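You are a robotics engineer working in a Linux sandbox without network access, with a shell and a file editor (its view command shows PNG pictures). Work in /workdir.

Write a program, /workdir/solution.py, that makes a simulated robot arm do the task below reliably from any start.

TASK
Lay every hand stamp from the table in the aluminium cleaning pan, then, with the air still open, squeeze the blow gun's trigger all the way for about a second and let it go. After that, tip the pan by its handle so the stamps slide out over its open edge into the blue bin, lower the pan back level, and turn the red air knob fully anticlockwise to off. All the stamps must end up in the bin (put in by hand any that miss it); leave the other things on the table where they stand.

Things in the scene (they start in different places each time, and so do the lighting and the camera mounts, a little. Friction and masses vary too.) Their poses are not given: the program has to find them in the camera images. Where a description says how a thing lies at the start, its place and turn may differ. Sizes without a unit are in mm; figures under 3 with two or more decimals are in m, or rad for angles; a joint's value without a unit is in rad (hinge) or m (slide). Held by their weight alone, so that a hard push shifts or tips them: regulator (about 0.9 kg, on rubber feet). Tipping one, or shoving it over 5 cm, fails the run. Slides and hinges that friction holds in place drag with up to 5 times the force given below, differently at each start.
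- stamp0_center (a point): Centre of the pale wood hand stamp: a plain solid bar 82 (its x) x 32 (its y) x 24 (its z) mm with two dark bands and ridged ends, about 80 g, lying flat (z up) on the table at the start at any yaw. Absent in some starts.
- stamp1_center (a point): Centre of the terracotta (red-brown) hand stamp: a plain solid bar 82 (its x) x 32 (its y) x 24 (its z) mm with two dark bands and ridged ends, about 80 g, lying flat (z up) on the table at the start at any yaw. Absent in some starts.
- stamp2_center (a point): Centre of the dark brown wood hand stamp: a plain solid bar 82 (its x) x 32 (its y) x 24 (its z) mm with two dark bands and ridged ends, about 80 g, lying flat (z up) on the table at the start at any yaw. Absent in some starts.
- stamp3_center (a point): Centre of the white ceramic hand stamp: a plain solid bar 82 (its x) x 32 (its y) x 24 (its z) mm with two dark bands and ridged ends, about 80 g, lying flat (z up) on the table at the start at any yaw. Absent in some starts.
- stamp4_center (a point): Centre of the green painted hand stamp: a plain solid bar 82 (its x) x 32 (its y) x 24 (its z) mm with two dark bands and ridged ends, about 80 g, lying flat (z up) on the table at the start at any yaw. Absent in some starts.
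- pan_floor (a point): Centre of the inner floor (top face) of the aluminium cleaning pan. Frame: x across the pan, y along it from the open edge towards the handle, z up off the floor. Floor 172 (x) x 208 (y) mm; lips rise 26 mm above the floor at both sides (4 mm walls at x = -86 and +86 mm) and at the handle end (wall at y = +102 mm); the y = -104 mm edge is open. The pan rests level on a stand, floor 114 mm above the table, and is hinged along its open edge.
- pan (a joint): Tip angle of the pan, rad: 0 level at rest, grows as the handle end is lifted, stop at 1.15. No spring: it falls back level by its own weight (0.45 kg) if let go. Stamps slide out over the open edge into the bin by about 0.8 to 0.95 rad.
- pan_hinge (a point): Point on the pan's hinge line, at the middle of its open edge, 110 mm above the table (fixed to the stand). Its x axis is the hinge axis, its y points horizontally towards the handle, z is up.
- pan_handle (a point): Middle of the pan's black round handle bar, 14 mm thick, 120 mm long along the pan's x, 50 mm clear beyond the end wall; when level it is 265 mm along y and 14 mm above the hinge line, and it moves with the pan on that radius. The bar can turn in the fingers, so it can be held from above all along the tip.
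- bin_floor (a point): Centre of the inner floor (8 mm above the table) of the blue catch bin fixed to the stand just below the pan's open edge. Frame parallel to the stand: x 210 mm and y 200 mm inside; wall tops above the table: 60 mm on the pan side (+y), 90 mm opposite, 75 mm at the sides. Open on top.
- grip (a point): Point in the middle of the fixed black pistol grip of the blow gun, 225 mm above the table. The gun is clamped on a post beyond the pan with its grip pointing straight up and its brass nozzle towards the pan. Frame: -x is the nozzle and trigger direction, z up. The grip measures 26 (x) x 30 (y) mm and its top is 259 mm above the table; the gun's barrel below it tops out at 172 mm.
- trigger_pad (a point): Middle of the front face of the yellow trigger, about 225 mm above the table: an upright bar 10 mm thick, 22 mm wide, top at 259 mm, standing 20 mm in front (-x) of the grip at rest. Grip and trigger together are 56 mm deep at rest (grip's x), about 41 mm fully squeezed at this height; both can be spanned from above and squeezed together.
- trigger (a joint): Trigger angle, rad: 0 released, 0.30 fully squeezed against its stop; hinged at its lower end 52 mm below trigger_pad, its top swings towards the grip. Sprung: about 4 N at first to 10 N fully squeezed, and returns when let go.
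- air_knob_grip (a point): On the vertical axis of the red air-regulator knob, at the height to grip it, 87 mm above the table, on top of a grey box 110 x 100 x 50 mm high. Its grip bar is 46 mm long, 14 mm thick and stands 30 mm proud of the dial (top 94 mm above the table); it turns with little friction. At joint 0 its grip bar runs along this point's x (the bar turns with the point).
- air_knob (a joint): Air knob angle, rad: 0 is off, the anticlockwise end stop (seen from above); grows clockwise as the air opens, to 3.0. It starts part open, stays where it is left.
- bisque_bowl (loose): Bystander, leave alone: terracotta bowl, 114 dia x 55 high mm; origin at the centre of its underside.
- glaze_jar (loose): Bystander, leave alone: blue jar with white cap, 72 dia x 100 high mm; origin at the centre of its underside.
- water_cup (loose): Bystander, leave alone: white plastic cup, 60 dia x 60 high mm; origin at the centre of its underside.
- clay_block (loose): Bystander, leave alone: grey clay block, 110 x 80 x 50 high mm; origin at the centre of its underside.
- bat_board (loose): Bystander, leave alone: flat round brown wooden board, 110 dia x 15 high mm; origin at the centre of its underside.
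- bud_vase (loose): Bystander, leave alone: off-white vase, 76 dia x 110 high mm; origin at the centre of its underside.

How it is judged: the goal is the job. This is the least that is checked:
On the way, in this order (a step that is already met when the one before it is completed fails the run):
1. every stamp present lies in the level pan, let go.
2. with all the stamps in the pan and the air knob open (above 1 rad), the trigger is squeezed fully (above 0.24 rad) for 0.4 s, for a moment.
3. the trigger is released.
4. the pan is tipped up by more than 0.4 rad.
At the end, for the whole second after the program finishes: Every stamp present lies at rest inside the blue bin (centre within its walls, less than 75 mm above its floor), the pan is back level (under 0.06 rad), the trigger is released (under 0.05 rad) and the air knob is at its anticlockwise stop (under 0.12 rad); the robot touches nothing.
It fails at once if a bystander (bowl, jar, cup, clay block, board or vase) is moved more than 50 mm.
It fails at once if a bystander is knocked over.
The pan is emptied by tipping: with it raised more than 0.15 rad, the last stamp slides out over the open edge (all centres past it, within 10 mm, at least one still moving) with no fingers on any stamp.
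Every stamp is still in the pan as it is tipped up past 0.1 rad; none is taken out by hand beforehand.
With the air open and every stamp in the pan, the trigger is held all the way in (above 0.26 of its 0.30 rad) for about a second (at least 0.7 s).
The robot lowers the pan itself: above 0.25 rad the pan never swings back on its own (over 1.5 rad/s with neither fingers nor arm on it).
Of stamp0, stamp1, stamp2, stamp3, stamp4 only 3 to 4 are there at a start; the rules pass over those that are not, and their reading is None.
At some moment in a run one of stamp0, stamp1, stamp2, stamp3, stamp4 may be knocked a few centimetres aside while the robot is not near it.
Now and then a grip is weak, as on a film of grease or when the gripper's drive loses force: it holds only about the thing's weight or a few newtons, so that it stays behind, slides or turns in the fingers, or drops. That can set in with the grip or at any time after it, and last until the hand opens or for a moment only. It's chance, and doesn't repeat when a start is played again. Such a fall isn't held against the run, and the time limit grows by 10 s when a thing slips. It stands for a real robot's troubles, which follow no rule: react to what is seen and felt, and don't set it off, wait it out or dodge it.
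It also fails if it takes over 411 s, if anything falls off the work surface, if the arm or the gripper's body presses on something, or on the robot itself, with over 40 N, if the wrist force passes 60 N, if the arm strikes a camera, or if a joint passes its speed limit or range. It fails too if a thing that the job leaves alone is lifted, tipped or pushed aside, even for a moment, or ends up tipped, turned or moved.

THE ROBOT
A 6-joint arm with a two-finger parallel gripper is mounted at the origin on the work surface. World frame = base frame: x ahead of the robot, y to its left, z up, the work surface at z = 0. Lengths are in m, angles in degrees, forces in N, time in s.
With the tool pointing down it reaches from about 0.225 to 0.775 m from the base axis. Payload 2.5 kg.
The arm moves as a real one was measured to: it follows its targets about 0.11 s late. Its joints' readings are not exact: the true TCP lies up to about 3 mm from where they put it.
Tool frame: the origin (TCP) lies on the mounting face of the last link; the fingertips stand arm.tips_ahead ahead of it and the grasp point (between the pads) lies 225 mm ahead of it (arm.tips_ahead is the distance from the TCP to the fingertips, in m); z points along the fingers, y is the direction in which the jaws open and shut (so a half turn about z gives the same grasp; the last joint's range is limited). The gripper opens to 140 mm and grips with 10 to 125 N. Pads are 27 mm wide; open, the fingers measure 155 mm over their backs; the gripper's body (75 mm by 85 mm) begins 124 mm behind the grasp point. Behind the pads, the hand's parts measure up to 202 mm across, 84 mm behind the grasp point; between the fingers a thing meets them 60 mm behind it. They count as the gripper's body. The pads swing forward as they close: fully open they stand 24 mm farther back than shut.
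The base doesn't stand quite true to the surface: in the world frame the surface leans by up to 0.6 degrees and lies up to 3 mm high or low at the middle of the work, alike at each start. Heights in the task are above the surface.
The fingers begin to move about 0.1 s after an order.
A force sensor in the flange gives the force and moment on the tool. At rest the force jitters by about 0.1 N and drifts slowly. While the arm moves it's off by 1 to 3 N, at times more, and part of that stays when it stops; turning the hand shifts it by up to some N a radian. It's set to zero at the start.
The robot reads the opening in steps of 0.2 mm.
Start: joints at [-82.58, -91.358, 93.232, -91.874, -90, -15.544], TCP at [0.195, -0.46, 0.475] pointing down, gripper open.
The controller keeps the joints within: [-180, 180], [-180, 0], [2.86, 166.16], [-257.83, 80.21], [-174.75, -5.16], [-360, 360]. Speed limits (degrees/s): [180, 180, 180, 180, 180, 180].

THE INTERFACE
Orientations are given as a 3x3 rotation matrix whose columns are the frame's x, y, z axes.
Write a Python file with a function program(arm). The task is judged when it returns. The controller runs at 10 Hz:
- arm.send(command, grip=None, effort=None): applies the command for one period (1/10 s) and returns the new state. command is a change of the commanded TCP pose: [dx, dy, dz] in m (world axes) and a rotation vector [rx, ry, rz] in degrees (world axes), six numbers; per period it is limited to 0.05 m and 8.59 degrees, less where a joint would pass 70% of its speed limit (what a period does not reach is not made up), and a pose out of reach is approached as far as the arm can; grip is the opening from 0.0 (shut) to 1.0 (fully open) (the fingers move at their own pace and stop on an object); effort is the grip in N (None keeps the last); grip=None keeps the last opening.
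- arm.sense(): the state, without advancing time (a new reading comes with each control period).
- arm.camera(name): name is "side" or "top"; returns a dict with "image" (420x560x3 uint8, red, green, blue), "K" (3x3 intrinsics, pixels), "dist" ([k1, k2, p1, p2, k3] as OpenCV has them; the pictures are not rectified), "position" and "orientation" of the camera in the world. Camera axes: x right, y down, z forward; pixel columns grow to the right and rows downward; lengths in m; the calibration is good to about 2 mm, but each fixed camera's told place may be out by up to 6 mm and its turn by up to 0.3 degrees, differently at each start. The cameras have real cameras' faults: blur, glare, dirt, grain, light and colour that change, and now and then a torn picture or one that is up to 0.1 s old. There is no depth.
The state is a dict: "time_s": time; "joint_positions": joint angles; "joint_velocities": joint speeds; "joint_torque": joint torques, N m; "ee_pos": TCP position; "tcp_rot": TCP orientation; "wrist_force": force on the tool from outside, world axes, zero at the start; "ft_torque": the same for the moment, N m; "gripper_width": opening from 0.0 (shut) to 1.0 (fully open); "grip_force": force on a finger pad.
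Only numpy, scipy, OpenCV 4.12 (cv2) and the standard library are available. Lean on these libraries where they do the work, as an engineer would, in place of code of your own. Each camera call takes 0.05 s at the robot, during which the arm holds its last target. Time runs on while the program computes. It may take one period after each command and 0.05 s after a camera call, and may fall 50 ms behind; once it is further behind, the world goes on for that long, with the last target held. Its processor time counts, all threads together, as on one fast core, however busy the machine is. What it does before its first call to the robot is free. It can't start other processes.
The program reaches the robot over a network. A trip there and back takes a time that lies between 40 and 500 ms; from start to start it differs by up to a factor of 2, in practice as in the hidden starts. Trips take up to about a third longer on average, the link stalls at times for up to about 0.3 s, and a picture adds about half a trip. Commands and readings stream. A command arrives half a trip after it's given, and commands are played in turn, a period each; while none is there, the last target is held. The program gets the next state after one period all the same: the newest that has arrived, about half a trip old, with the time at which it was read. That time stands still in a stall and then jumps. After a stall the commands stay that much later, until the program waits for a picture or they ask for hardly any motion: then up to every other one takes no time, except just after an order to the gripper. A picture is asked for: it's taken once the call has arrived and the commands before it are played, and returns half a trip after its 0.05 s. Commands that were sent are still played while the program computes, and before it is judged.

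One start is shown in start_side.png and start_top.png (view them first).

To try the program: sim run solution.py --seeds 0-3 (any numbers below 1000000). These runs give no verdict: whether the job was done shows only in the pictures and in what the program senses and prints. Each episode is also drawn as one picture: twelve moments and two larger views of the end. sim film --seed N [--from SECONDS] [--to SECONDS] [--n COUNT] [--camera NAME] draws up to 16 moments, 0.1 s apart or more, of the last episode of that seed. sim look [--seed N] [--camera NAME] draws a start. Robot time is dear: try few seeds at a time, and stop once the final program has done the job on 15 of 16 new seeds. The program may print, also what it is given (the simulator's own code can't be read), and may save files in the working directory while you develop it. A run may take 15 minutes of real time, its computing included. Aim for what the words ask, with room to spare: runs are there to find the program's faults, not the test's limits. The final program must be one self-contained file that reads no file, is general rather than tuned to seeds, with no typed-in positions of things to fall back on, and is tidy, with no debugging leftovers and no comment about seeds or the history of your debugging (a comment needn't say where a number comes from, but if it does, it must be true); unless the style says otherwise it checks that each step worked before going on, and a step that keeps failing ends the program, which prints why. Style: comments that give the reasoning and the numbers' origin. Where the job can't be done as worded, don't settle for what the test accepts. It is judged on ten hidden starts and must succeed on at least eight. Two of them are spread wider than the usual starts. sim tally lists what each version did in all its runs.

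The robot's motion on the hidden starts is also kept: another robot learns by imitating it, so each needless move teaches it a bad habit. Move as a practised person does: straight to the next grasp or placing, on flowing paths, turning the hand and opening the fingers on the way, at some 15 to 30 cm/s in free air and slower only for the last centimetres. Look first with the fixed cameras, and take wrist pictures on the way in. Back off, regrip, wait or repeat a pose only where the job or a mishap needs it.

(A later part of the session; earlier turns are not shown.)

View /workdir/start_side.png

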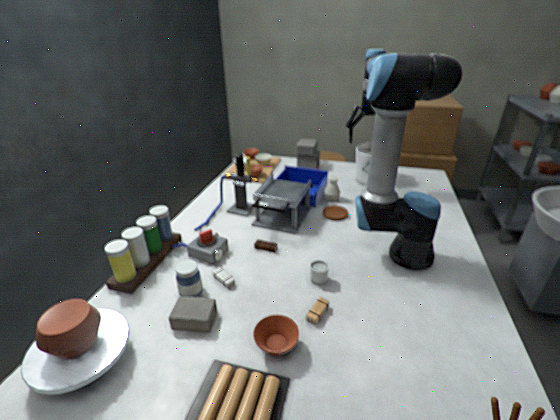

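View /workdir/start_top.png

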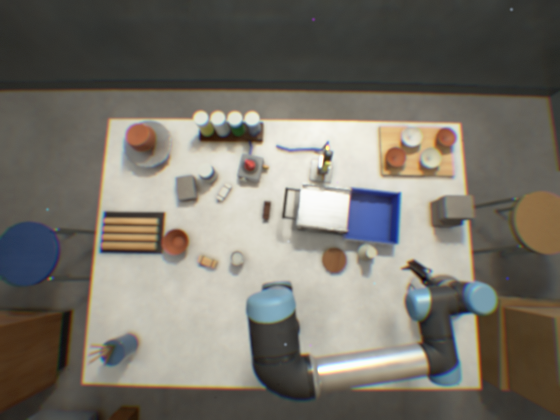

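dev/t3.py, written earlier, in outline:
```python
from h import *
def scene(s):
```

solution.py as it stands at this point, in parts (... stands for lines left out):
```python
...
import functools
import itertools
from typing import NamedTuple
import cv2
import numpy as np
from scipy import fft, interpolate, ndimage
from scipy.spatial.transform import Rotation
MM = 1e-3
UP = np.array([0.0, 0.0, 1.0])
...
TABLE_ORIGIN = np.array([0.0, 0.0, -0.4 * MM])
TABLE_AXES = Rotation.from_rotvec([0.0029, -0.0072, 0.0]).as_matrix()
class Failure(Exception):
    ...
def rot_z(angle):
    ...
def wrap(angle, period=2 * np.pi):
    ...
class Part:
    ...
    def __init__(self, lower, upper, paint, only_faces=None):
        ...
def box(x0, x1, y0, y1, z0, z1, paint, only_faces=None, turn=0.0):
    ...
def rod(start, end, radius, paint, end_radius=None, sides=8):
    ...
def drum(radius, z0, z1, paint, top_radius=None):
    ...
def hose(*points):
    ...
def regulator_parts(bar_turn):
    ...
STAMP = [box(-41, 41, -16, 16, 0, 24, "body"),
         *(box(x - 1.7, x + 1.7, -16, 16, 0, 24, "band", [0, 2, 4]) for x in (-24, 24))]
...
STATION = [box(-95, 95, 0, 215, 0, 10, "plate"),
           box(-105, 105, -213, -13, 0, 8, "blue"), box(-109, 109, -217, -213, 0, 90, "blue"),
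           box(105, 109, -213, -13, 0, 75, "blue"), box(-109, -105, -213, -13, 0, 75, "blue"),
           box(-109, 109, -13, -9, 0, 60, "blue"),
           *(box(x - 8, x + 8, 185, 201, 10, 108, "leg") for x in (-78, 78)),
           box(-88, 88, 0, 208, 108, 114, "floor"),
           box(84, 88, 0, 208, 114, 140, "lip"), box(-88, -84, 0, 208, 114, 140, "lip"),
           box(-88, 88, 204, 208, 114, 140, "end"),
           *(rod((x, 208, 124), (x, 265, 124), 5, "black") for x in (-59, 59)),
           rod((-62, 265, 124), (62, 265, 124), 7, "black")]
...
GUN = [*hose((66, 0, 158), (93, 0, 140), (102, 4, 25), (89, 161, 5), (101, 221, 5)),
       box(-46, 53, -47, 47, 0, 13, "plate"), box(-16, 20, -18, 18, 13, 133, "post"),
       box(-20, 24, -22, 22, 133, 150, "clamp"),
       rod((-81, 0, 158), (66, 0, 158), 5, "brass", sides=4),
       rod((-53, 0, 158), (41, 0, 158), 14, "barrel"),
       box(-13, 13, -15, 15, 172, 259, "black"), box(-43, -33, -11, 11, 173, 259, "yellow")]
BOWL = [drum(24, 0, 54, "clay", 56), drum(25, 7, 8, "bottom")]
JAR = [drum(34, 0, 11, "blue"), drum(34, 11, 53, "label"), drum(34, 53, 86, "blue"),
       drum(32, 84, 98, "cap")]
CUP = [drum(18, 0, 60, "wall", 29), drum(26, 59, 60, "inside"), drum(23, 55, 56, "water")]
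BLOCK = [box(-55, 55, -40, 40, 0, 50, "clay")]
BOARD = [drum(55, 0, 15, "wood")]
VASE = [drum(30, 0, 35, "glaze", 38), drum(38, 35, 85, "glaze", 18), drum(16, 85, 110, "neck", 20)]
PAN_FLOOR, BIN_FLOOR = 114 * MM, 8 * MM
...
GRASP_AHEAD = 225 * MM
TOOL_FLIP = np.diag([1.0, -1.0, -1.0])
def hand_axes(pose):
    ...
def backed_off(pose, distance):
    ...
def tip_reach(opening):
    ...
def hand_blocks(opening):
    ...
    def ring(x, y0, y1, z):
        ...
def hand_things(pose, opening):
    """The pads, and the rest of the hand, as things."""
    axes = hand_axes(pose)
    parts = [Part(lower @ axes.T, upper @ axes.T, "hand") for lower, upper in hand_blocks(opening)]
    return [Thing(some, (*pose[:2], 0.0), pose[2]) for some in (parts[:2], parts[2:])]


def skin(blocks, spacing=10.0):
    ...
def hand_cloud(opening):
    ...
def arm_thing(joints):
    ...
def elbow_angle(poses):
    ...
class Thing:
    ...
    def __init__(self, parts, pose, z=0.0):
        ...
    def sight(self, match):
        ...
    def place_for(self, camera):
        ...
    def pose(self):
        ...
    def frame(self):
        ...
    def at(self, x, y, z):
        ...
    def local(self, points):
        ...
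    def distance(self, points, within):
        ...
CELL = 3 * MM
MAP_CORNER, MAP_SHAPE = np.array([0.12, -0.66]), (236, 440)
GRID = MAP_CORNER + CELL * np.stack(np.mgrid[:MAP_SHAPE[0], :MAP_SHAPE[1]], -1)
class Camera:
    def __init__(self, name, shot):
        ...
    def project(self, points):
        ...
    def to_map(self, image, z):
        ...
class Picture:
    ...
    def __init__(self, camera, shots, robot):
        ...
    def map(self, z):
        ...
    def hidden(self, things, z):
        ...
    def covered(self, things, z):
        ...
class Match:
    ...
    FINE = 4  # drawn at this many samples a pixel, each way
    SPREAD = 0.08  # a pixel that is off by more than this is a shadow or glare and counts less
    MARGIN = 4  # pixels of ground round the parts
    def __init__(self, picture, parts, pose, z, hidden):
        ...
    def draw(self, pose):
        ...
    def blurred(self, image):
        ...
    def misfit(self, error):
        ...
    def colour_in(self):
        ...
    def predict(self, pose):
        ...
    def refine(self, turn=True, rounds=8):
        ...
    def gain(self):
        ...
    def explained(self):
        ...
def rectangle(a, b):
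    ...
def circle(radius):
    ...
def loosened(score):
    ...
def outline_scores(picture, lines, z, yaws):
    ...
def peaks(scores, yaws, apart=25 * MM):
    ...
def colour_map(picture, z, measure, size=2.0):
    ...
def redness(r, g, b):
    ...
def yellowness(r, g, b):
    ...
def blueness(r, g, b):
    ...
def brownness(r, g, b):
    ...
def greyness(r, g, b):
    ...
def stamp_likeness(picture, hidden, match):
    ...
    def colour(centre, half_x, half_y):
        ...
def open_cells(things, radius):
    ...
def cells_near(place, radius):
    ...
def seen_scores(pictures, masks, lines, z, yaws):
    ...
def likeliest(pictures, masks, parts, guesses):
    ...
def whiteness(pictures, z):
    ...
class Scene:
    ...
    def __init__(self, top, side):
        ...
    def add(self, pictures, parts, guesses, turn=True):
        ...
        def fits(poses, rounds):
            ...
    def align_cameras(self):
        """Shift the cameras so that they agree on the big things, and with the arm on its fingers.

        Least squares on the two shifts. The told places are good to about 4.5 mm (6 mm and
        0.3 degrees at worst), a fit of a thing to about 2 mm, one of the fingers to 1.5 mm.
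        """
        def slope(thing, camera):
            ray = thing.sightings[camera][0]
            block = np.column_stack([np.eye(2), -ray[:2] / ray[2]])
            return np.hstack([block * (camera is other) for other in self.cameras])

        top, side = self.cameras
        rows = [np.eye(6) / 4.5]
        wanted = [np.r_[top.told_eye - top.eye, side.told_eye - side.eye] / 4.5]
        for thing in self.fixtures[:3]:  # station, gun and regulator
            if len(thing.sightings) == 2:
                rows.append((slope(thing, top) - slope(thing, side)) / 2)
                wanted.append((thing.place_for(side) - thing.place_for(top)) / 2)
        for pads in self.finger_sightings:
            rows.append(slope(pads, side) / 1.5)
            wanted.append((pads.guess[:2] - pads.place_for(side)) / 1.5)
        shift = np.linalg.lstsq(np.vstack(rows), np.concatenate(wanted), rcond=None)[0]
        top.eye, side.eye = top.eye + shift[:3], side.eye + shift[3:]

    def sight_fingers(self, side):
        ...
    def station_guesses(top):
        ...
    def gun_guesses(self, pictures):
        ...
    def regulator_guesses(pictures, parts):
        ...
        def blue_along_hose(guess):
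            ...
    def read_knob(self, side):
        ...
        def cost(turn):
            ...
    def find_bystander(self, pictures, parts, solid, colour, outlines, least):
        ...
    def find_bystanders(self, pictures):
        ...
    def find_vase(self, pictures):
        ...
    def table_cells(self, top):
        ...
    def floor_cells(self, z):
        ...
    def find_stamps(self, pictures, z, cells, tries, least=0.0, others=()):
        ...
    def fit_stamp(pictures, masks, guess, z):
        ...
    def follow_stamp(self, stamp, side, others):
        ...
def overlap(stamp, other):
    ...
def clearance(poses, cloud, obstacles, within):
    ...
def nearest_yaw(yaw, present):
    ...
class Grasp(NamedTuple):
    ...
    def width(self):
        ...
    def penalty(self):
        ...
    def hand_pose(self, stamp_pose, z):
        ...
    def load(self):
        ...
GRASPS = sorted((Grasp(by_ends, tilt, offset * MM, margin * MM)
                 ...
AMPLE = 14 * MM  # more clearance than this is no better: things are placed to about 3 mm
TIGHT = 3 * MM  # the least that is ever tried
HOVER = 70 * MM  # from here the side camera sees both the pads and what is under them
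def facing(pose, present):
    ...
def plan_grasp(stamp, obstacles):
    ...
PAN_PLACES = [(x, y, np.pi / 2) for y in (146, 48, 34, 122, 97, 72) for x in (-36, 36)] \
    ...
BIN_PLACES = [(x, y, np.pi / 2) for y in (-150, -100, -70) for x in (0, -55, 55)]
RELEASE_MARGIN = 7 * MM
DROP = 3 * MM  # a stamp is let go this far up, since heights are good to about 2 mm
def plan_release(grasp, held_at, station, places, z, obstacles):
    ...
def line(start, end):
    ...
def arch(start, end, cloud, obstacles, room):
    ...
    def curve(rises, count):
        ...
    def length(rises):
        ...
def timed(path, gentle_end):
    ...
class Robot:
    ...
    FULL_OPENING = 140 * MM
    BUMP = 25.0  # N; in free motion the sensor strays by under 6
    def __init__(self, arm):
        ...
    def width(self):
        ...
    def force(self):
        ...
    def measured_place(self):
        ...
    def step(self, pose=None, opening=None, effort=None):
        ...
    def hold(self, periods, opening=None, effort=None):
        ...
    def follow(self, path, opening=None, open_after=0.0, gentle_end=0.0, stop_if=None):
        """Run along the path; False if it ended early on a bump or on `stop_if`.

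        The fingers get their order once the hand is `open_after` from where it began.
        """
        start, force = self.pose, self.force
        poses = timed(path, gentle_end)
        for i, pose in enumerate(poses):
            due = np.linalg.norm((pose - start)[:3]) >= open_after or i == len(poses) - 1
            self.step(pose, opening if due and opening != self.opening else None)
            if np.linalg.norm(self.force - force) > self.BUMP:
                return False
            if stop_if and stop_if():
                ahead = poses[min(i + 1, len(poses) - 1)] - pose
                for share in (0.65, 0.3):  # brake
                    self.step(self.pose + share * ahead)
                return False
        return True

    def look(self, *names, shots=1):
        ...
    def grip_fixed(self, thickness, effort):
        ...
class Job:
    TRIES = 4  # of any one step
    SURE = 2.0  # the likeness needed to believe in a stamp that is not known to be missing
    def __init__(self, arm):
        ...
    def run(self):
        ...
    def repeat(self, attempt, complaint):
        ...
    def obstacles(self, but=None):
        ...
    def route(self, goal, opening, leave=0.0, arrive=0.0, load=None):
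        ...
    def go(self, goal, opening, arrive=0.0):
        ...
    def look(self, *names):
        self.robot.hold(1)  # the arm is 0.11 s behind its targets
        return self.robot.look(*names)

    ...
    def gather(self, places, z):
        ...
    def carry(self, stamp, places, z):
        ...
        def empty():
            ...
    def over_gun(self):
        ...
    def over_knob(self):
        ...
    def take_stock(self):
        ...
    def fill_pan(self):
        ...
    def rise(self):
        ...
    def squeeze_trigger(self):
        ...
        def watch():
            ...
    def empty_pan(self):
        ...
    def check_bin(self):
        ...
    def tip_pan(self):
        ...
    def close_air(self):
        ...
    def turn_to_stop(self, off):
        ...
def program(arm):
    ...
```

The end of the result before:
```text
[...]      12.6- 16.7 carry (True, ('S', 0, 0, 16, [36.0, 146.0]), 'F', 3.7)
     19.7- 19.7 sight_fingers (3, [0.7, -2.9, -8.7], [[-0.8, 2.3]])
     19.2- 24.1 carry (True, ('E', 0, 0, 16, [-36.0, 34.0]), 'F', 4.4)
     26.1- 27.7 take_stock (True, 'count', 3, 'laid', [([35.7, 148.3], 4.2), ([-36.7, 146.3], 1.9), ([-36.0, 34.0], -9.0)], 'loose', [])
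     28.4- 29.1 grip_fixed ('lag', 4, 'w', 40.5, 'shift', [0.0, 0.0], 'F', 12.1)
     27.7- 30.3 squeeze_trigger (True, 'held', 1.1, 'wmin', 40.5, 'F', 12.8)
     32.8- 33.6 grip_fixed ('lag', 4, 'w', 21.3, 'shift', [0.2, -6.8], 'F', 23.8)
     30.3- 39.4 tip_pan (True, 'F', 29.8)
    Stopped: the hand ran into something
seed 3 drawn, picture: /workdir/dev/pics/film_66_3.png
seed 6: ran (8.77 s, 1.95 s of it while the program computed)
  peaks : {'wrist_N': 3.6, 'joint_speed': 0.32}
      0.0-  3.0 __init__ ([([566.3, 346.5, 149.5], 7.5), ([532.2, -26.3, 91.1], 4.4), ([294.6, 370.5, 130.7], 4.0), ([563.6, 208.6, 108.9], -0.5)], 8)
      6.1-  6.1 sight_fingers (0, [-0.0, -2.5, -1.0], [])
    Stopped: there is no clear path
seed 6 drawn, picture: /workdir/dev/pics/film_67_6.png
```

```bash
cd /workdir/dev; cat > t9.py <<'E'
from t3 import *
ims=[]
for f in ('e2','e1_3','e1_17'):
  log,pics=pickle.load(open(f'../data/{f}.pkl','rb'))
  for t,q,st,side,top in pics:
    w=st['gripper_width']*.14; pose=np.r_[(q[:3]-S.TABLE_ORIGIN)@S.TABLE_AXES,q[3:]]
    rob=[*S.hand_things(pose,w),S.arm_thing(st['joint_positions'])]
    P=S.Picture(S.Camera('side',side),[side],rob); pads,*rest=rob
    hid=P.covered(rest,0.)
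    m=S.Match(P,pads.parts,pads.guess,pads.z,hid).refine(False,5)
    if m.visible<.1: continue
    m=S.Match(P,pads.parts,m.pose,pads.z,hid).refine(False)
    duv=P.camera.project(np.r_[m.pose[:2],pads.z])-P.camera.project(pose[:3]); d=np.linalg.norm(pose[:3]-P.camera.eye)
    print(f,pose,round(w*1e3),'duv',duv,'mm',duv*d/.32,'ex %.2f vis %.2f'%(m.explained(),m.visible))
    u,v=P.camera.project(pose[:3]).astype(int); T=[S.Thing(x.parts,m.pose,pads.z) for x in rob[:2]]
    ims.append(draw(S,P,T,(u-25,u+25,v-30,v+20),6))
ims+=[ims[0]*0]*(-len(ims)%6)
save('/tmp/a.png',np.vstack([np.hstack(ims[i:i+6]) for i in range(0,len(ims),6)]))
E
python3 t9.py
```

View /tmp/a.png

```text
e2 [ 0.435  0.205  0.1   -0.22   0.   ] 65 duv [ 0.071 -1.17 ] mm [ 0.23 -3.77] ex 0.81 vis 0.62
e2 [0.414 0.108 0.1   1.54  0.   ] 65 duv [ 0.024 -1.706] mm [ 0.081 -5.878] ex 0.52 vis 0.51
e2 [0.411 0.395 0.1   0.866 0.   ] 65 duv [-1.832 -0.701] mm [-5.073 -1.942] ex 0.63 vis 0.53
e2 [ 0.481 -0.194  0.22   1.591  0.   ] 55 duv [0.462 0.476] mm [1.912 1.967] ex 0.36 vis 0.77
e2 [ 0.651 -0.138  0.31   1.454  0.   ] 85 duv [-1.099 -1.507] mm [-4.437 -6.084] ex 0.57 vis 0.62
e2 [0.477 0.022 0.18  0.02  0.   ] 45 duv [ 0.16  -2.545] mm [ 0.574 -9.132] ex 0.34 vis 0.42
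e2 [ 0.481 -0.123  0.347  0.02   0.   ] 13 duv [ 0.11  -1.051] mm [ 0.416 -3.991] ex 0.54 vis 0.66
e2 [0.677 0.172 0.15  0.845 0.   ] 50 duv [-0.789 -1.42 ] mm [-2.742 -4.934] ex 0.59 vis 0.48
e2 [0.677 0.173 0.2   3.221 0.   ] 50 duv [0.018 0.15 ] mm [0.061 0.51 ] ex 0.90 vis 0.68
e2 [0.451 0.25  0.126 3.3   0.   ] 140 duv [-0.401 -0.823] mm [-1.234 -2.534] ex 0.71 vis 0.50
e2 [0.451 0.25  0.126 2.4   0.   ] 60 duv [ 0.478 -0.526] mm [ 1.471 -1.619] ex 0.78 vis 0.61
e2 [0.451 0.25  0.126 1.8   0.   ] 60 duv [-0.312 -1.091] mm [-0.96  -3.357] ex 0.80 vis 0.54
e2 [0.451 0.25  0.126 1.8   0.   ] 100 duv [-0.417 -1.034] mm [-1.283 -3.183] ex 0.76 vis 0.53
e2 [0.451 0.25  0.126 1.8   0.   ] 140 duv [-0.473 -1.188] mm [-1.455 -3.657] ex 0.48 vis 0.54
e2 [0.451 0.25  0.126 1.8   0.   ] 0 duv [-0.305 -1.186] mm [-0.94  -3.651] ex 0.91 vis 0.53
e1_3 [0.221 0.401 0.198 0.    0.   ] 0 duv [-0.777 -0.445] mm [-1.914 -1.097] ex 0.61 vis 0.62
e1_3 [0.221 0.401 0.198 0.    0.   ] 60 duv [-0.998 -0.507] mm [-2.457 -1.249] ex 0.65 vis 0.34
e1_3 [0.221 0.401 0.198 0.    0.   ] 100 duv [-1.019 -0.427] mm [-2.509 -1.051] ex 0.69 vis 0.33
e1_3 [0.221 0.401 0.198 0.    0.   ] 140 duv [-0.851 -0.283] mm [-2.095 -0.697] ex 0.71 vis 0.37
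e1_17 [0.221 0.401 0.198 0.    0.   ] 0 duv [-0.682  0.429] mm [-1.63   1.025] ex 0.71 vis 0.62
e1_17 [0.221 0.401 0.198 0.    0.   ] 60 duv [-0.201 -1.495] mm [-0.479 -3.573] ex 0.68 vis 0.28
e1_17 [0.221 0.401 0.198 0.    0.   ] 100 duv [-0.267 -1.483] mm [-0.637 -3.544] ex 0.68 vis 0.28
e1_17 [0.221 0.401 0.198 0.    0.   ] 140 duv [-0.068 -1.259] mm [-0.163 -3.009] ex 0.68 vis 0.30
```

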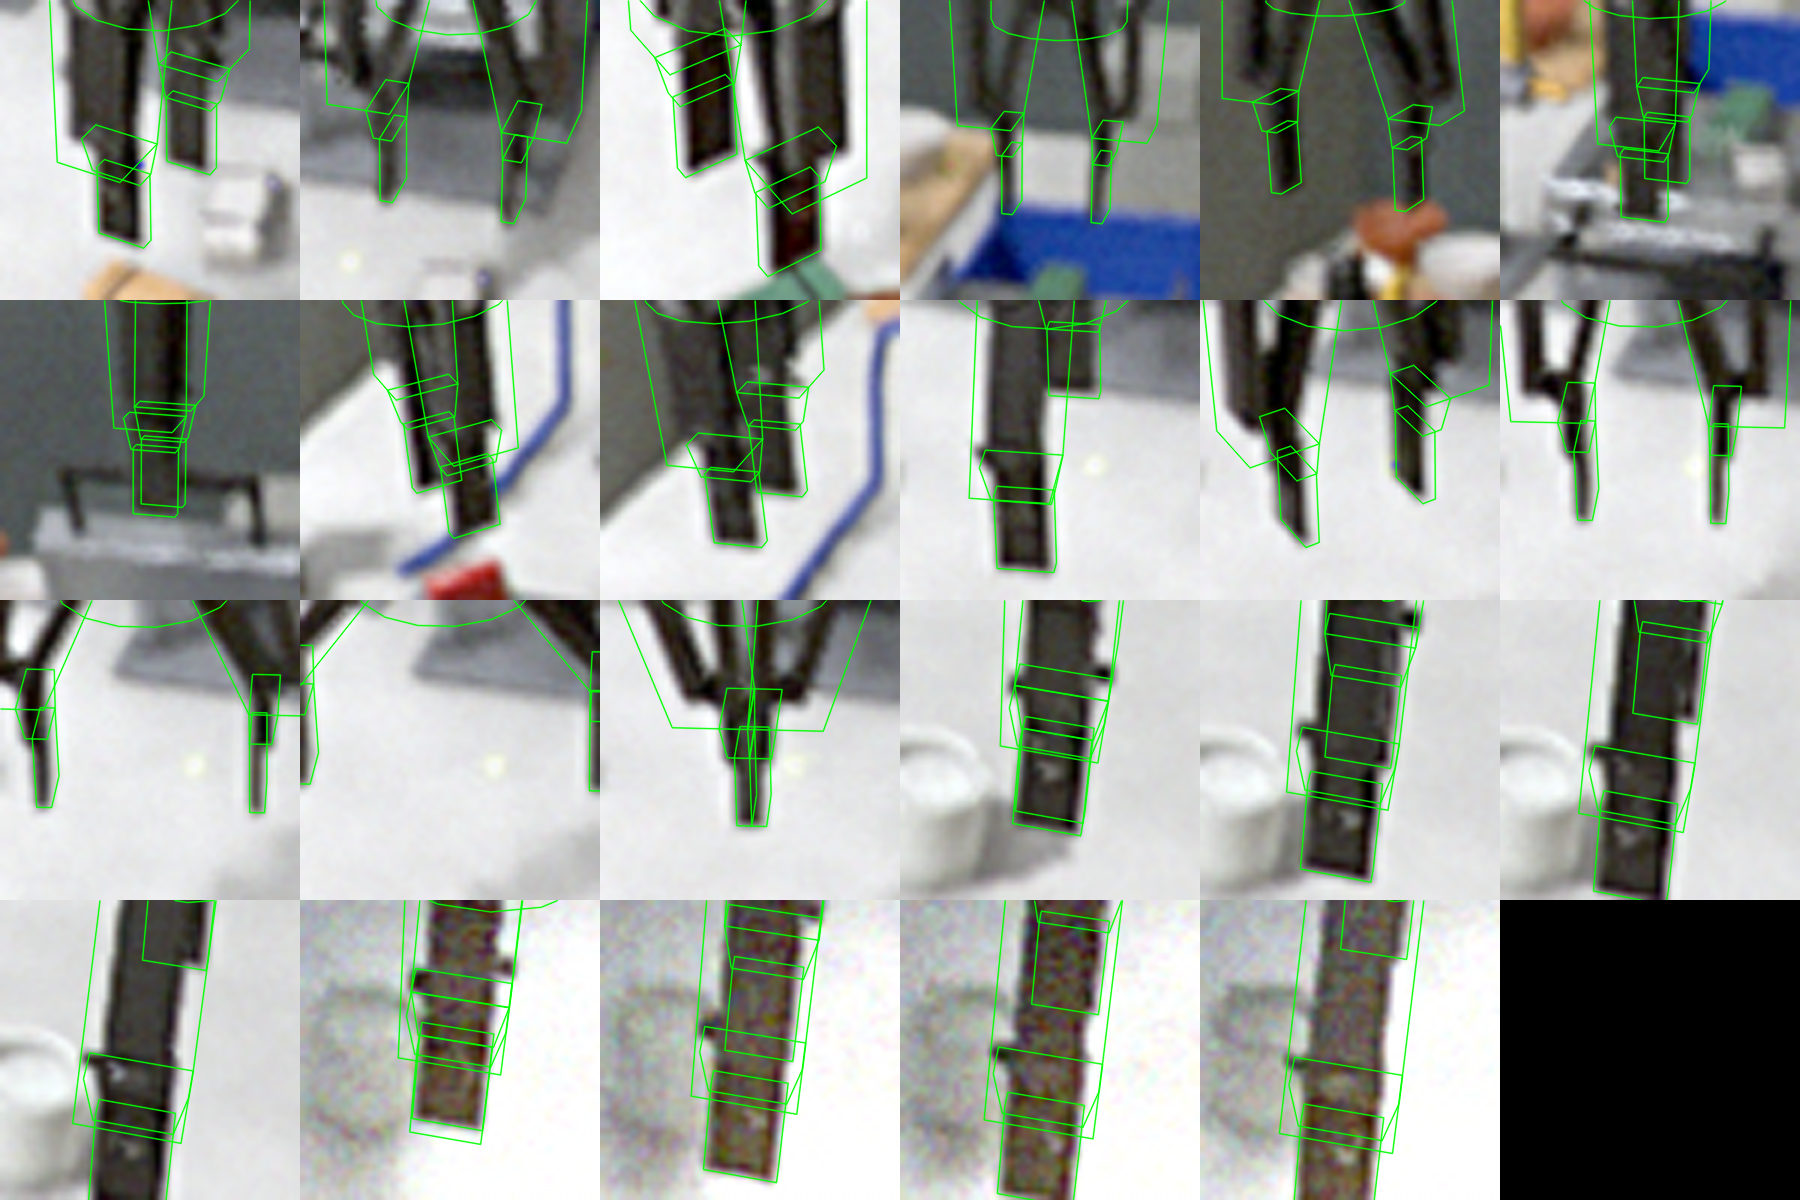

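```bash
cd /workdir/dev; python3 - <<'E'
s=open('../solution.py').read()
s=s.replace('''    parts = [Part(lower @ axes.T, upper @ axes.T, "hand") for lower, upper in hand_blocks(opening)]
''','''    blocks = [np.array(block) for block in hand_blocks(opening)]
    for pad in blocks[:2]:  # black on white, they come out 1 mm smaller all round in a picture
        pad -= np.sign(pad - pad.mean((0, 1)))
    parts = [Part(lower @ axes.T, upper @ axes.T, "hand") for lower, upper in blocks]
    for part in parts:
        part.shades = [0] * len(part.faces)  # matt black, whichever way it faces
''')
s=s.replace('''            if len(thing.sightings) == 2:
                rows.append((slope(thing, top) - slope(thing, side)) / 2)
                wanted.append((thing.place_for(side) - thing.place_for(top)) / 2)
        for pads in self.finger_sightings:
            rows.append(slope(pads, side) / 1.5)
            wanted.append((pads.guess[:2] - pads.place_for(side)) / 1.5)
''','''            if len(thing.sightings) == 2:
                rows.append(across(thing) @ (slope(thing, top) - slope(thing, side)) / 2)
                wanted.append(across(thing) @ (thing.place_for(side) - thing.place_for(top)) / 2)
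        for pads in self.finger_sightings:
            rows.append(across(pads) @ slope(pads, side) / 1.5)
            wanted.append(across(pads) @ (pads.guess[:2] - pads.place_for(side)) / 1.5)
''').replace('''        top, side = self.cameras
        rows = [np.eye(6)''','''        def across(thing):
            """Turns an error on the table into one across the side camera's slanting view."""
            ray = thing.sightings[side][0][:2]
            return np.linalg.cholesky(np.eye(2) - np.outer(ray, ray)).T

        top, side = self.cameras
        rows = [np.eye(6)''')
s=s.replace('''        start, force = self.pose, self.force
''','''        # The first readings may still be those of the last grip.
        start, bump = self.pose, max(self.BUMP, np.linalg.norm(self.force) + 10)
''').replace("if np.linalg.norm(self.force - force) > self.BUMP:","if np.linalg.norm(self.force) > bump:")
s=s.replace("self.robot.hold(1)  # the arm is 0.11 s behind its targets","self.robot.hold(2)  # the arm is 0.11 s behind its targets, a picture up to 0.1 s old")
open('../solution.py','w').write(s)
E
python3 t9.py | cut -c1-120
cat > t10.py <<'E'
from t3 import *
import traceback
from scipy.spatial.transform import Rotation as Ro
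class Fake:
    def __init__(s,seed): s.d=load(seed); s.st=dict(s.d['s']); s.n=0; s.log=[]
    def sense(s): return s.st
    def camera(s,n): s.n+=1; return s.d[n][s.n%3]
    def send(s,c,g=None,e=None):
        st=dict(s.st); st['ee_pos']=st['ee_pos']+c[:3]; st['tcp_rot']=Ro.from_rotvec(c[3:],degrees=True).as_matrix()@st['tcp_rot']; st['time_s']+=.1
        assert np.linalg.norm(c[:3])<.05 and np.linalg.norm(c[3:])<8.5,c
        if g is not None: st['gripper_width']=g+(.02/.14 if e==15 else .012/.14 if e else 0); st['grip_force']=e or 0
        s.st=st; s.log.append(st['ee_pos']+st['tcp_rot'][:,2]*.225); return st
def job(seed):
    A=Fake(seed); J=S.Job(A); info=[]; S.Scene.sight_fingers=lambda *a:None; S.Scene.follow_stamp=lambda s,x,*a:x
    pr=S.plan_release; T=[0,0]
    def g(gr,*a):
        t=time.process_time(); o=pr(gr,*a); T[0]=max(T[0],time.process_time()-t); info.append(('E' if gr.by_ends else 'S')+f't{np.degrees(gr.tilt):.0f}'+str((a[1].local(o[1].at(0,0,0))[:2]*1e3).round().astype(int))+f'z{o[0][2]*1e3:.0f}'); return o
    S.plan_release=g; ar=S.arch
    def g2(*a):
        t=time.process_time(); o=ar(*a); T[1]=max(T[1],time.process_time()-t); return o
    S.arch=g2
    try:
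        J.gather(S.PAN_PLACES,S.PAN_FLOOR); J.go(J.over_gun(),.096); J.squeeze_trigger(); J.tip_pan(); J.laid=[]; J.go(J.over_knob(),.046); r='ok'
    except S.Failure as e: r=str(e)+' '+'>'.join(f.name for f in traceback.extract_tb(e.__traceback__))
    S.plan_release=pr; S.arch=ar
    return f'{seed} {r} t={A.st["time_s"]:.1f} cpu {T[0]:.2f} {T[1]:.2f} '+' '.join(info),np.array(A.log)
if __name__=='__main__':
    R=Pool(4).map(job,range(int(sys.argv[1]),int(sys.argv[2])))
    for r in R: print(r[0])
    ims=[]
    for r in R[:9]:
        im=np.full((260,600,3),255,np.uint8); p=r[1]; uv=np.c_[(.55-p[:,1])*560,250-p[:,2]*560].astype(np.int32); cv2.polylines(im,[uv],False,(0,0,0))
        for q in uv: cv2.circle(im,tuple(map(int,q)),1,(255,0,0),-1)
        ims.append(im)
    if len(ims)==9: save('/tmp/a.png',np.vstack([np.hstack(ims[i:i+3]) for i in (0,3,6)]))
E
python3 t10.py 0 60
```

View /tmp/a.png

```text
e2 [ 0.435  0.205  0.1   -0.22   0.   ] 65 duv [-0.723 -0.939] mm [-2.328 -3.025] ex 0.79 vis 0.65
e2 [0.414 0.108 0.1   1.54  0.   ] 65 duv [-0.527 -1.064] mm [-1.816 -3.665] ex 0.50 vis 0.55
e2 [0.411 0.395 0.1   0.866 0.   ] 65 duv [-0.776 -0.509] mm [-2.148 -1.409] ex 0.69 vis 0.61
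e2 [ 0.481 -0.194  0.22   1.591  0.   ] 55 duv [-0.265  2.111] mm [-1.097  8.733] ex 0.35 vis 0.86
e2 [ 0.651 -0.138  0.31   1.454  0.   ] 85 duv [-0.278 -1.581] mm [-1.121 -6.381] ex 0.62 vis 0.65
e2 [0.477 0.022 0.18  0.02  0.   ] 45 duv [-0.061 -2.032] mm [-0.217 -7.29 ] ex 0.35 vis 0.40
e2 [ 0.481 -0.123  0.347  0.02   0.   ] 13 duv [ 0.088 -0.985] mm [ 0.333 -3.74 ] ex 0.48 vis 0.68
e2 [0.677 0.172 0.15  0.845 0.   ] 50 duv [-0.453 -0.989] mm [-1.573 -3.438] ex 0.60 vis 0.50
e2 [0.677 0.173 0.2   3.221 0.   ] 50 duv [-0.677  0.514] mm [-2.3    1.746] ex 0.80 vis 0.69
e2 [0.451 0.25  0.126 3.3   0.   ] 140 duv [-0.681 -0.34 ] mm [-2.096 -1.046] ex 0.77 vis 0.52
e2 [0.451 0.25  0.126 2.4   0.   ] 60 duv [-0.636 -0.722] mm [-1.956 -2.223] ex 0.78 vis 0.63
e2 [0.451 0.25  0.126 1.8   0.   ] 60 duv [-0.781 -0.496] mm [-2.403 -1.527] ex 0.76 vis 0.56
e2 [0.451 0.25  0.126 1.8   0.   ] 100 duv [-0.831 -0.416] mm [-2.556 -1.281] ex 0.76 vis 0.56
e2 [0.451 0.25  0.126 1.8   0.   ] 140 duv [-0.901 -0.333] mm [-2.773 -1.025] ex 0.49 vis 0.65
e2 [0.451 0.25  0.126 1.8   0.   ] 0 duv [-0.822 -0.644] mm [-2.528 -1.983] ex 0.83 vis 0.58
e1_3 [0.221 0.401 0.198 0.    0.   ] 0 duv [-1.13  0.26] mm [-2.781  0.64 ] ex 0.68 vis 0.65
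e1_3 [0.221 0.401 0.198 0.    0.   ] 60 duv [-1.07   0.049] mm [-2.634  0.12 ] ex 0.67 vis 0.37
e1_3 [0.221 0.401 0.198 0.    0.   ] 100 duv [-1.07  0.12] mm [-2.633  0.296] ex 0.72 vis 0.36
e1_3 [0.221 0.401 0.198 0.    0.   ] 140 duv [-1.06   0.245] mm [-2.61   0.603] ex 0.72 vis 0.40
e1_17 [0.221 0.401 0.198 0.    0.   ] 0 duv [-0.515 -1.127] mm [-1.231 -2.694] ex 0.76 vis 0.53
e1_17 [0.221 0.401 0.198 0.    0.   ] 60 duv [-0.395 -0.971] mm [-0.943 -2.322] ex 0.71 vis 0.30
e1_17 [0.221 0.401 0.198 0.    0.   ] 100 duv [-0.366 -0.915] mm [-0.875 -2.187] ex 0.74 vis 0.31
e1_17 [0.221 0.401 0.198 0.    0.   ] 140 duv [-0.26  -0.734] mm [-0.622 -1.755] ex 0.73 vis 0.32
0 ok t=34.3 cpu 0.15 1.14 St0[-36 146]z142 St0[ 36 146]z142 St0[-36  48]z142
1 ok t=35.4 cpu 0.19 1.13 St0[-36 146]z142 St0[ 36 146]z142 St0[-36  48]z142
2 there is no clear path job>gather>carry>route>g2>arch t=9.3 cpu 0.15 0.82 St0[-36 146]z142 St0[ 36 146]z142
3 ok t=33.5 cpu 0.19 0.64 St0[-36 146]z142 St0[ 36 146]z142 Et0[-36  34]z136
4 ok t=33.2 cpu 0.15 0.56 St0[-36 146]z142 St0[ 36 146]z142 St0[-36  48]z142
5 ok t=34.7 cpu 0.18 0.56 St0[-36 146]z142 St0[ 36 146]z142 Et0[-36  34]z136
6 there is no clear path job>gather>carry>route>g2>arch t=3.8 cpu 0.14 0.28 St10[-36 146]z144
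7 ok t=39.5 cpu 0.21 1.11 St0[-36 146]z142 St0[ 36 146]z142 St0[-36  48]z142 St40[36 48]z147
8 there is no clear path job>gather>carry>route>g2>arch t=3.8 cpu 0.15 0.14 St0[-36 146]z142
9 ok t=32.7 cpu 0.16 0.63 St0[-36 146]z142 St20[ 36 146]z146 St10[-36  48]z144
10 ok t=35.1 cpu 0.20 0.99 St0[-36 146]z142 St-10[ 36 146]z144 Et0[-36  34]z136
11 ok t=40.2 cpu 0.23 0.35 St0[-36 146]z142 St0[ 36 146]z142 St0[-36  48]z142 Et20[36 34]z140
12 ok t=27.7 cpu 0.13 0.22 St0[-36 146]z142 St0[ 36 146]z142
13 there is no clear path job>gather>carry>route>g2>arch t=10.0 cpu 0.17 0.75 St0[-36 146]z142 St10[ 36 146]z144
14 ok t=44.9 cpu 0.15 0.20 St0[-36 146]z142 St0[ 36 146]z142 St0[-36  48]z142 St0[36 48]z142
15 ok t=34.1 cpu 0.18 0.82 St0[-36 146]z142 St0[ 36 146]z142 Et-10[-36  34]z138
16 ok t=33.5 cpu 0.20 0.89 St0[-36 146]z142 St0[ 36 146]z142 Et-10[-36  34]z138
17 ok t=40.7 cpu 0.17 0.49 St0[-36 146]z142 St0[ 36 146]z142 St0[-36  48]z142 St10[36 48]z144
18 there is no clear path job>gather>carry>route>g2>arch t=16.7 cpu 0.17 0.33 St0[-36 146]z142 St0[ 36 146]z142 St0[-36  48]z142
19 ok t=41.4 cpu 0.20 0.48 St0[-36 146]z142 St0[ 36 146]z142 Et20[-36  34]z140 St0[36 48]z142
20 ok t=39.2 cpu 0.24 0.74 St0[-36 146]z142 St0[ 36 146]z142 St0[-36  48]z142 St0[36 48]z142
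21 ok t=41.4 cpu 0.19 0.29 St0[-36 146]z142 St0[ 36 146]z142 St0[-36  48]z142 St0[36 48]z142
22 ok t=35.1 cpu 0.16 0.27 St0[-36 146]z142 St0[ 36 146]z142 St0[-36  48]z142
23 ok t=35.4 cpu 0.16 0.35 St0[-36 146]z142 St0[ 36 146]z142 St0[-36  48]z142
24 ok t=33.8 cpu 0.19 0.38 St0[-36 146]z142 Et0[36 48]z136 St0[ 36 146]z142
25 ok t=39.1 cpu 0.18 0.90 St0[-36 146]z142 St0[ 36 146]z142 St0[-36  48]z142 St0[36 48]z142
26 ok t=33.8 cpu 0.17 0.62 St0[-36 146]z142 St0[ 36 146]z142 St0[-36  48]z142
27 ok t=33.1 cpu 0.16 0.60 St0[-36 146]z142 St0[ 36 146]z142 St0[-36  48]z142
28 ok t=41.7 cpu 0.15 0.29 St0[-36 146]z142 St0[ 36 146]z142 St0[-36  48]z142 St0[36 48]z142
29 there is no clear path job>gather>carry>route>g2>arch t=4.1 cpu 0.14 0.14 St0[-36 146]z142
30 ok t=39.2 cpu 0.19 0.36 St0[-36 146]z142 St0[ 36 146]z142 St0[-36  48]z142 St0[36 48]z142
31 ok t=36.4 cpu 0.15 0.25 St0[-36 146]z142 St0[ 36 146]z142 St0[-36  48]z142
32 ok t=41.7 cpu 0.15 0.67 St0[-36 146]z142 St0[ 36 146]z142 St0[-36  48]z142 St0[36 48]z142
33 there is no clear path job>gather>carry>route>g2>arch t=10.0 cpu 0.19 0.33 St0[-36 146]z142 St0[ 36 146]z142
34 ok t=40.4 cpu 0.19 0.76 St0[-36 146]z142 St0[ 36 146]z142 St0[-36  48]z142 St0[36 48]z142
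35 ok t=41.6 cpu 0.22 0.84 St0[-36 146]z142 St0[ 36 146]z142 St0[-36  48]z142 St0[36 48]z142
36 ok t=41.7 cpu 0.17 0.91 St0[-36 146]z142 St0[ 36 146]z142 St0[-36  48]z142 St0[36 48]z142
37 ok t=42.6 cpu 0.19 0.28 St0[-36 146]z142 St0[ 36 146]z142 St0[-36  48]z142 St0[36 48]z142
38 ok t=41.3 cpu 0.22 0.97 St0[-36 146]z142 St0[ 36 146]z142 St0[-36  48]z142 Et0[36 34]z136
39 ok t=41.9 cpu 0.20 1.05 St0[-36 146]z142 St0[ 36 146]z142 St0[-36  48]z142 Et0[36 34]z136
40 there is no clear path job>gather>carry>route>g2>arch t=4.5 cpu 0.13 0.64 St0[-36 146]z142
41 ok t=32.5 cpu 0.19 0.85 St0[-36 146]z142 St0[ 36 146]z142 Et-20[-36  34]z140
42 ok t=41.5 cpu 0.30 1.12 St0[-36 146]z142 St0[ 36 146]z142 St10[-36  48]z144 Et0[36 34]z136
43 ok t=41.6 cpu 0.18 1.01 St0[-36 146]z142 St0[ 36 146]z142 St0[-36  48]z142 St0[36 48]z142
44 ok t=41.5 cpu 0.16 0.29 St0[-36 146]z142 St0[ 36 146]z142 St0[-36  48]z142 St0[36 48]z142
45 ok t=32.7 cpu 0.18 0.66 St0[-36 146]z142 St0[ 36 146]z142 St0[-36  48]z142
46 ok t=33.4 cpu 0.14 1.00 St0[-36 146]z142 St0[ 36 146]z142 St0[-36  48]z142
47 ok t=36.8 cpu 0.16 0.27 St0[-36 146]z142 St0[ 36 146]z142 St0[-36  48]z142
48 ok t=39.4 cpu 0.20 0.78 St0[-36 146]z142 St0[ 36 146]z142 St10[-36  48]z144 Et20[36 34]z140
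49 ok t=33.3 cpu 0.14 0.47 St0[-36 146]z142 St0[ 36 146]z142 St10[-36  48]z144
50 ok t=42.7 cpu 0.25 0.61 St0[-36 146]z142 St0[ 36 146]z142 St0[-36  48]z142 St10[36 48]z144
51 ok t=33.7 cpu 0.24 0.80 St0[-36 146]z142 St0[ 36 146]z142 Et0[-36  34]z136
52 ok t=43.5 cpu 0.13 0.99 St0[-36 146]z142 St0[ 36 146]z142 St0[-36  48]z142 St10[36 48]z144
53 ok t=41.3 cpu 0.20 0.54 St0[-36 146]z142 St0[ 36 146]z142 St0[-36  48]z142 St0[36 48]z142
54 ok t=39.0 cpu 0.20 0.94 St0[-36 146]z142 St10[ 36 146]z144 St0[-36  48]z142 St-10[36 48]z144
55 ok t=35.3 cpu 0.22 0.32 St0[-36 146]z142 St0[ 36 146]z142 Et0[-36  34]z136
56 ok t=41.6 cpu 0.19 1.21 St0[-36 146]z142 St0[ 36 146]z142 St0[-36  48]z142 St0[36 48]z142
57 ok t=37.2 cpu 0.13 0.52 St0[-36 146]z142 St0[ 36 146]z142 St0[-36  48]z142
58 ok t=41.6 cpu 0.18 0.37 St0[-36 146]z142 St0[ 36 146]z142 St0[-36  48]z142 St0[36 48]z142
59 ok t=39.6 cpu 0.17 0.48 St0[-36 146]z142 St0[ 36 146]z142 St0[-36  48]z142 St0[36 48]z142
```

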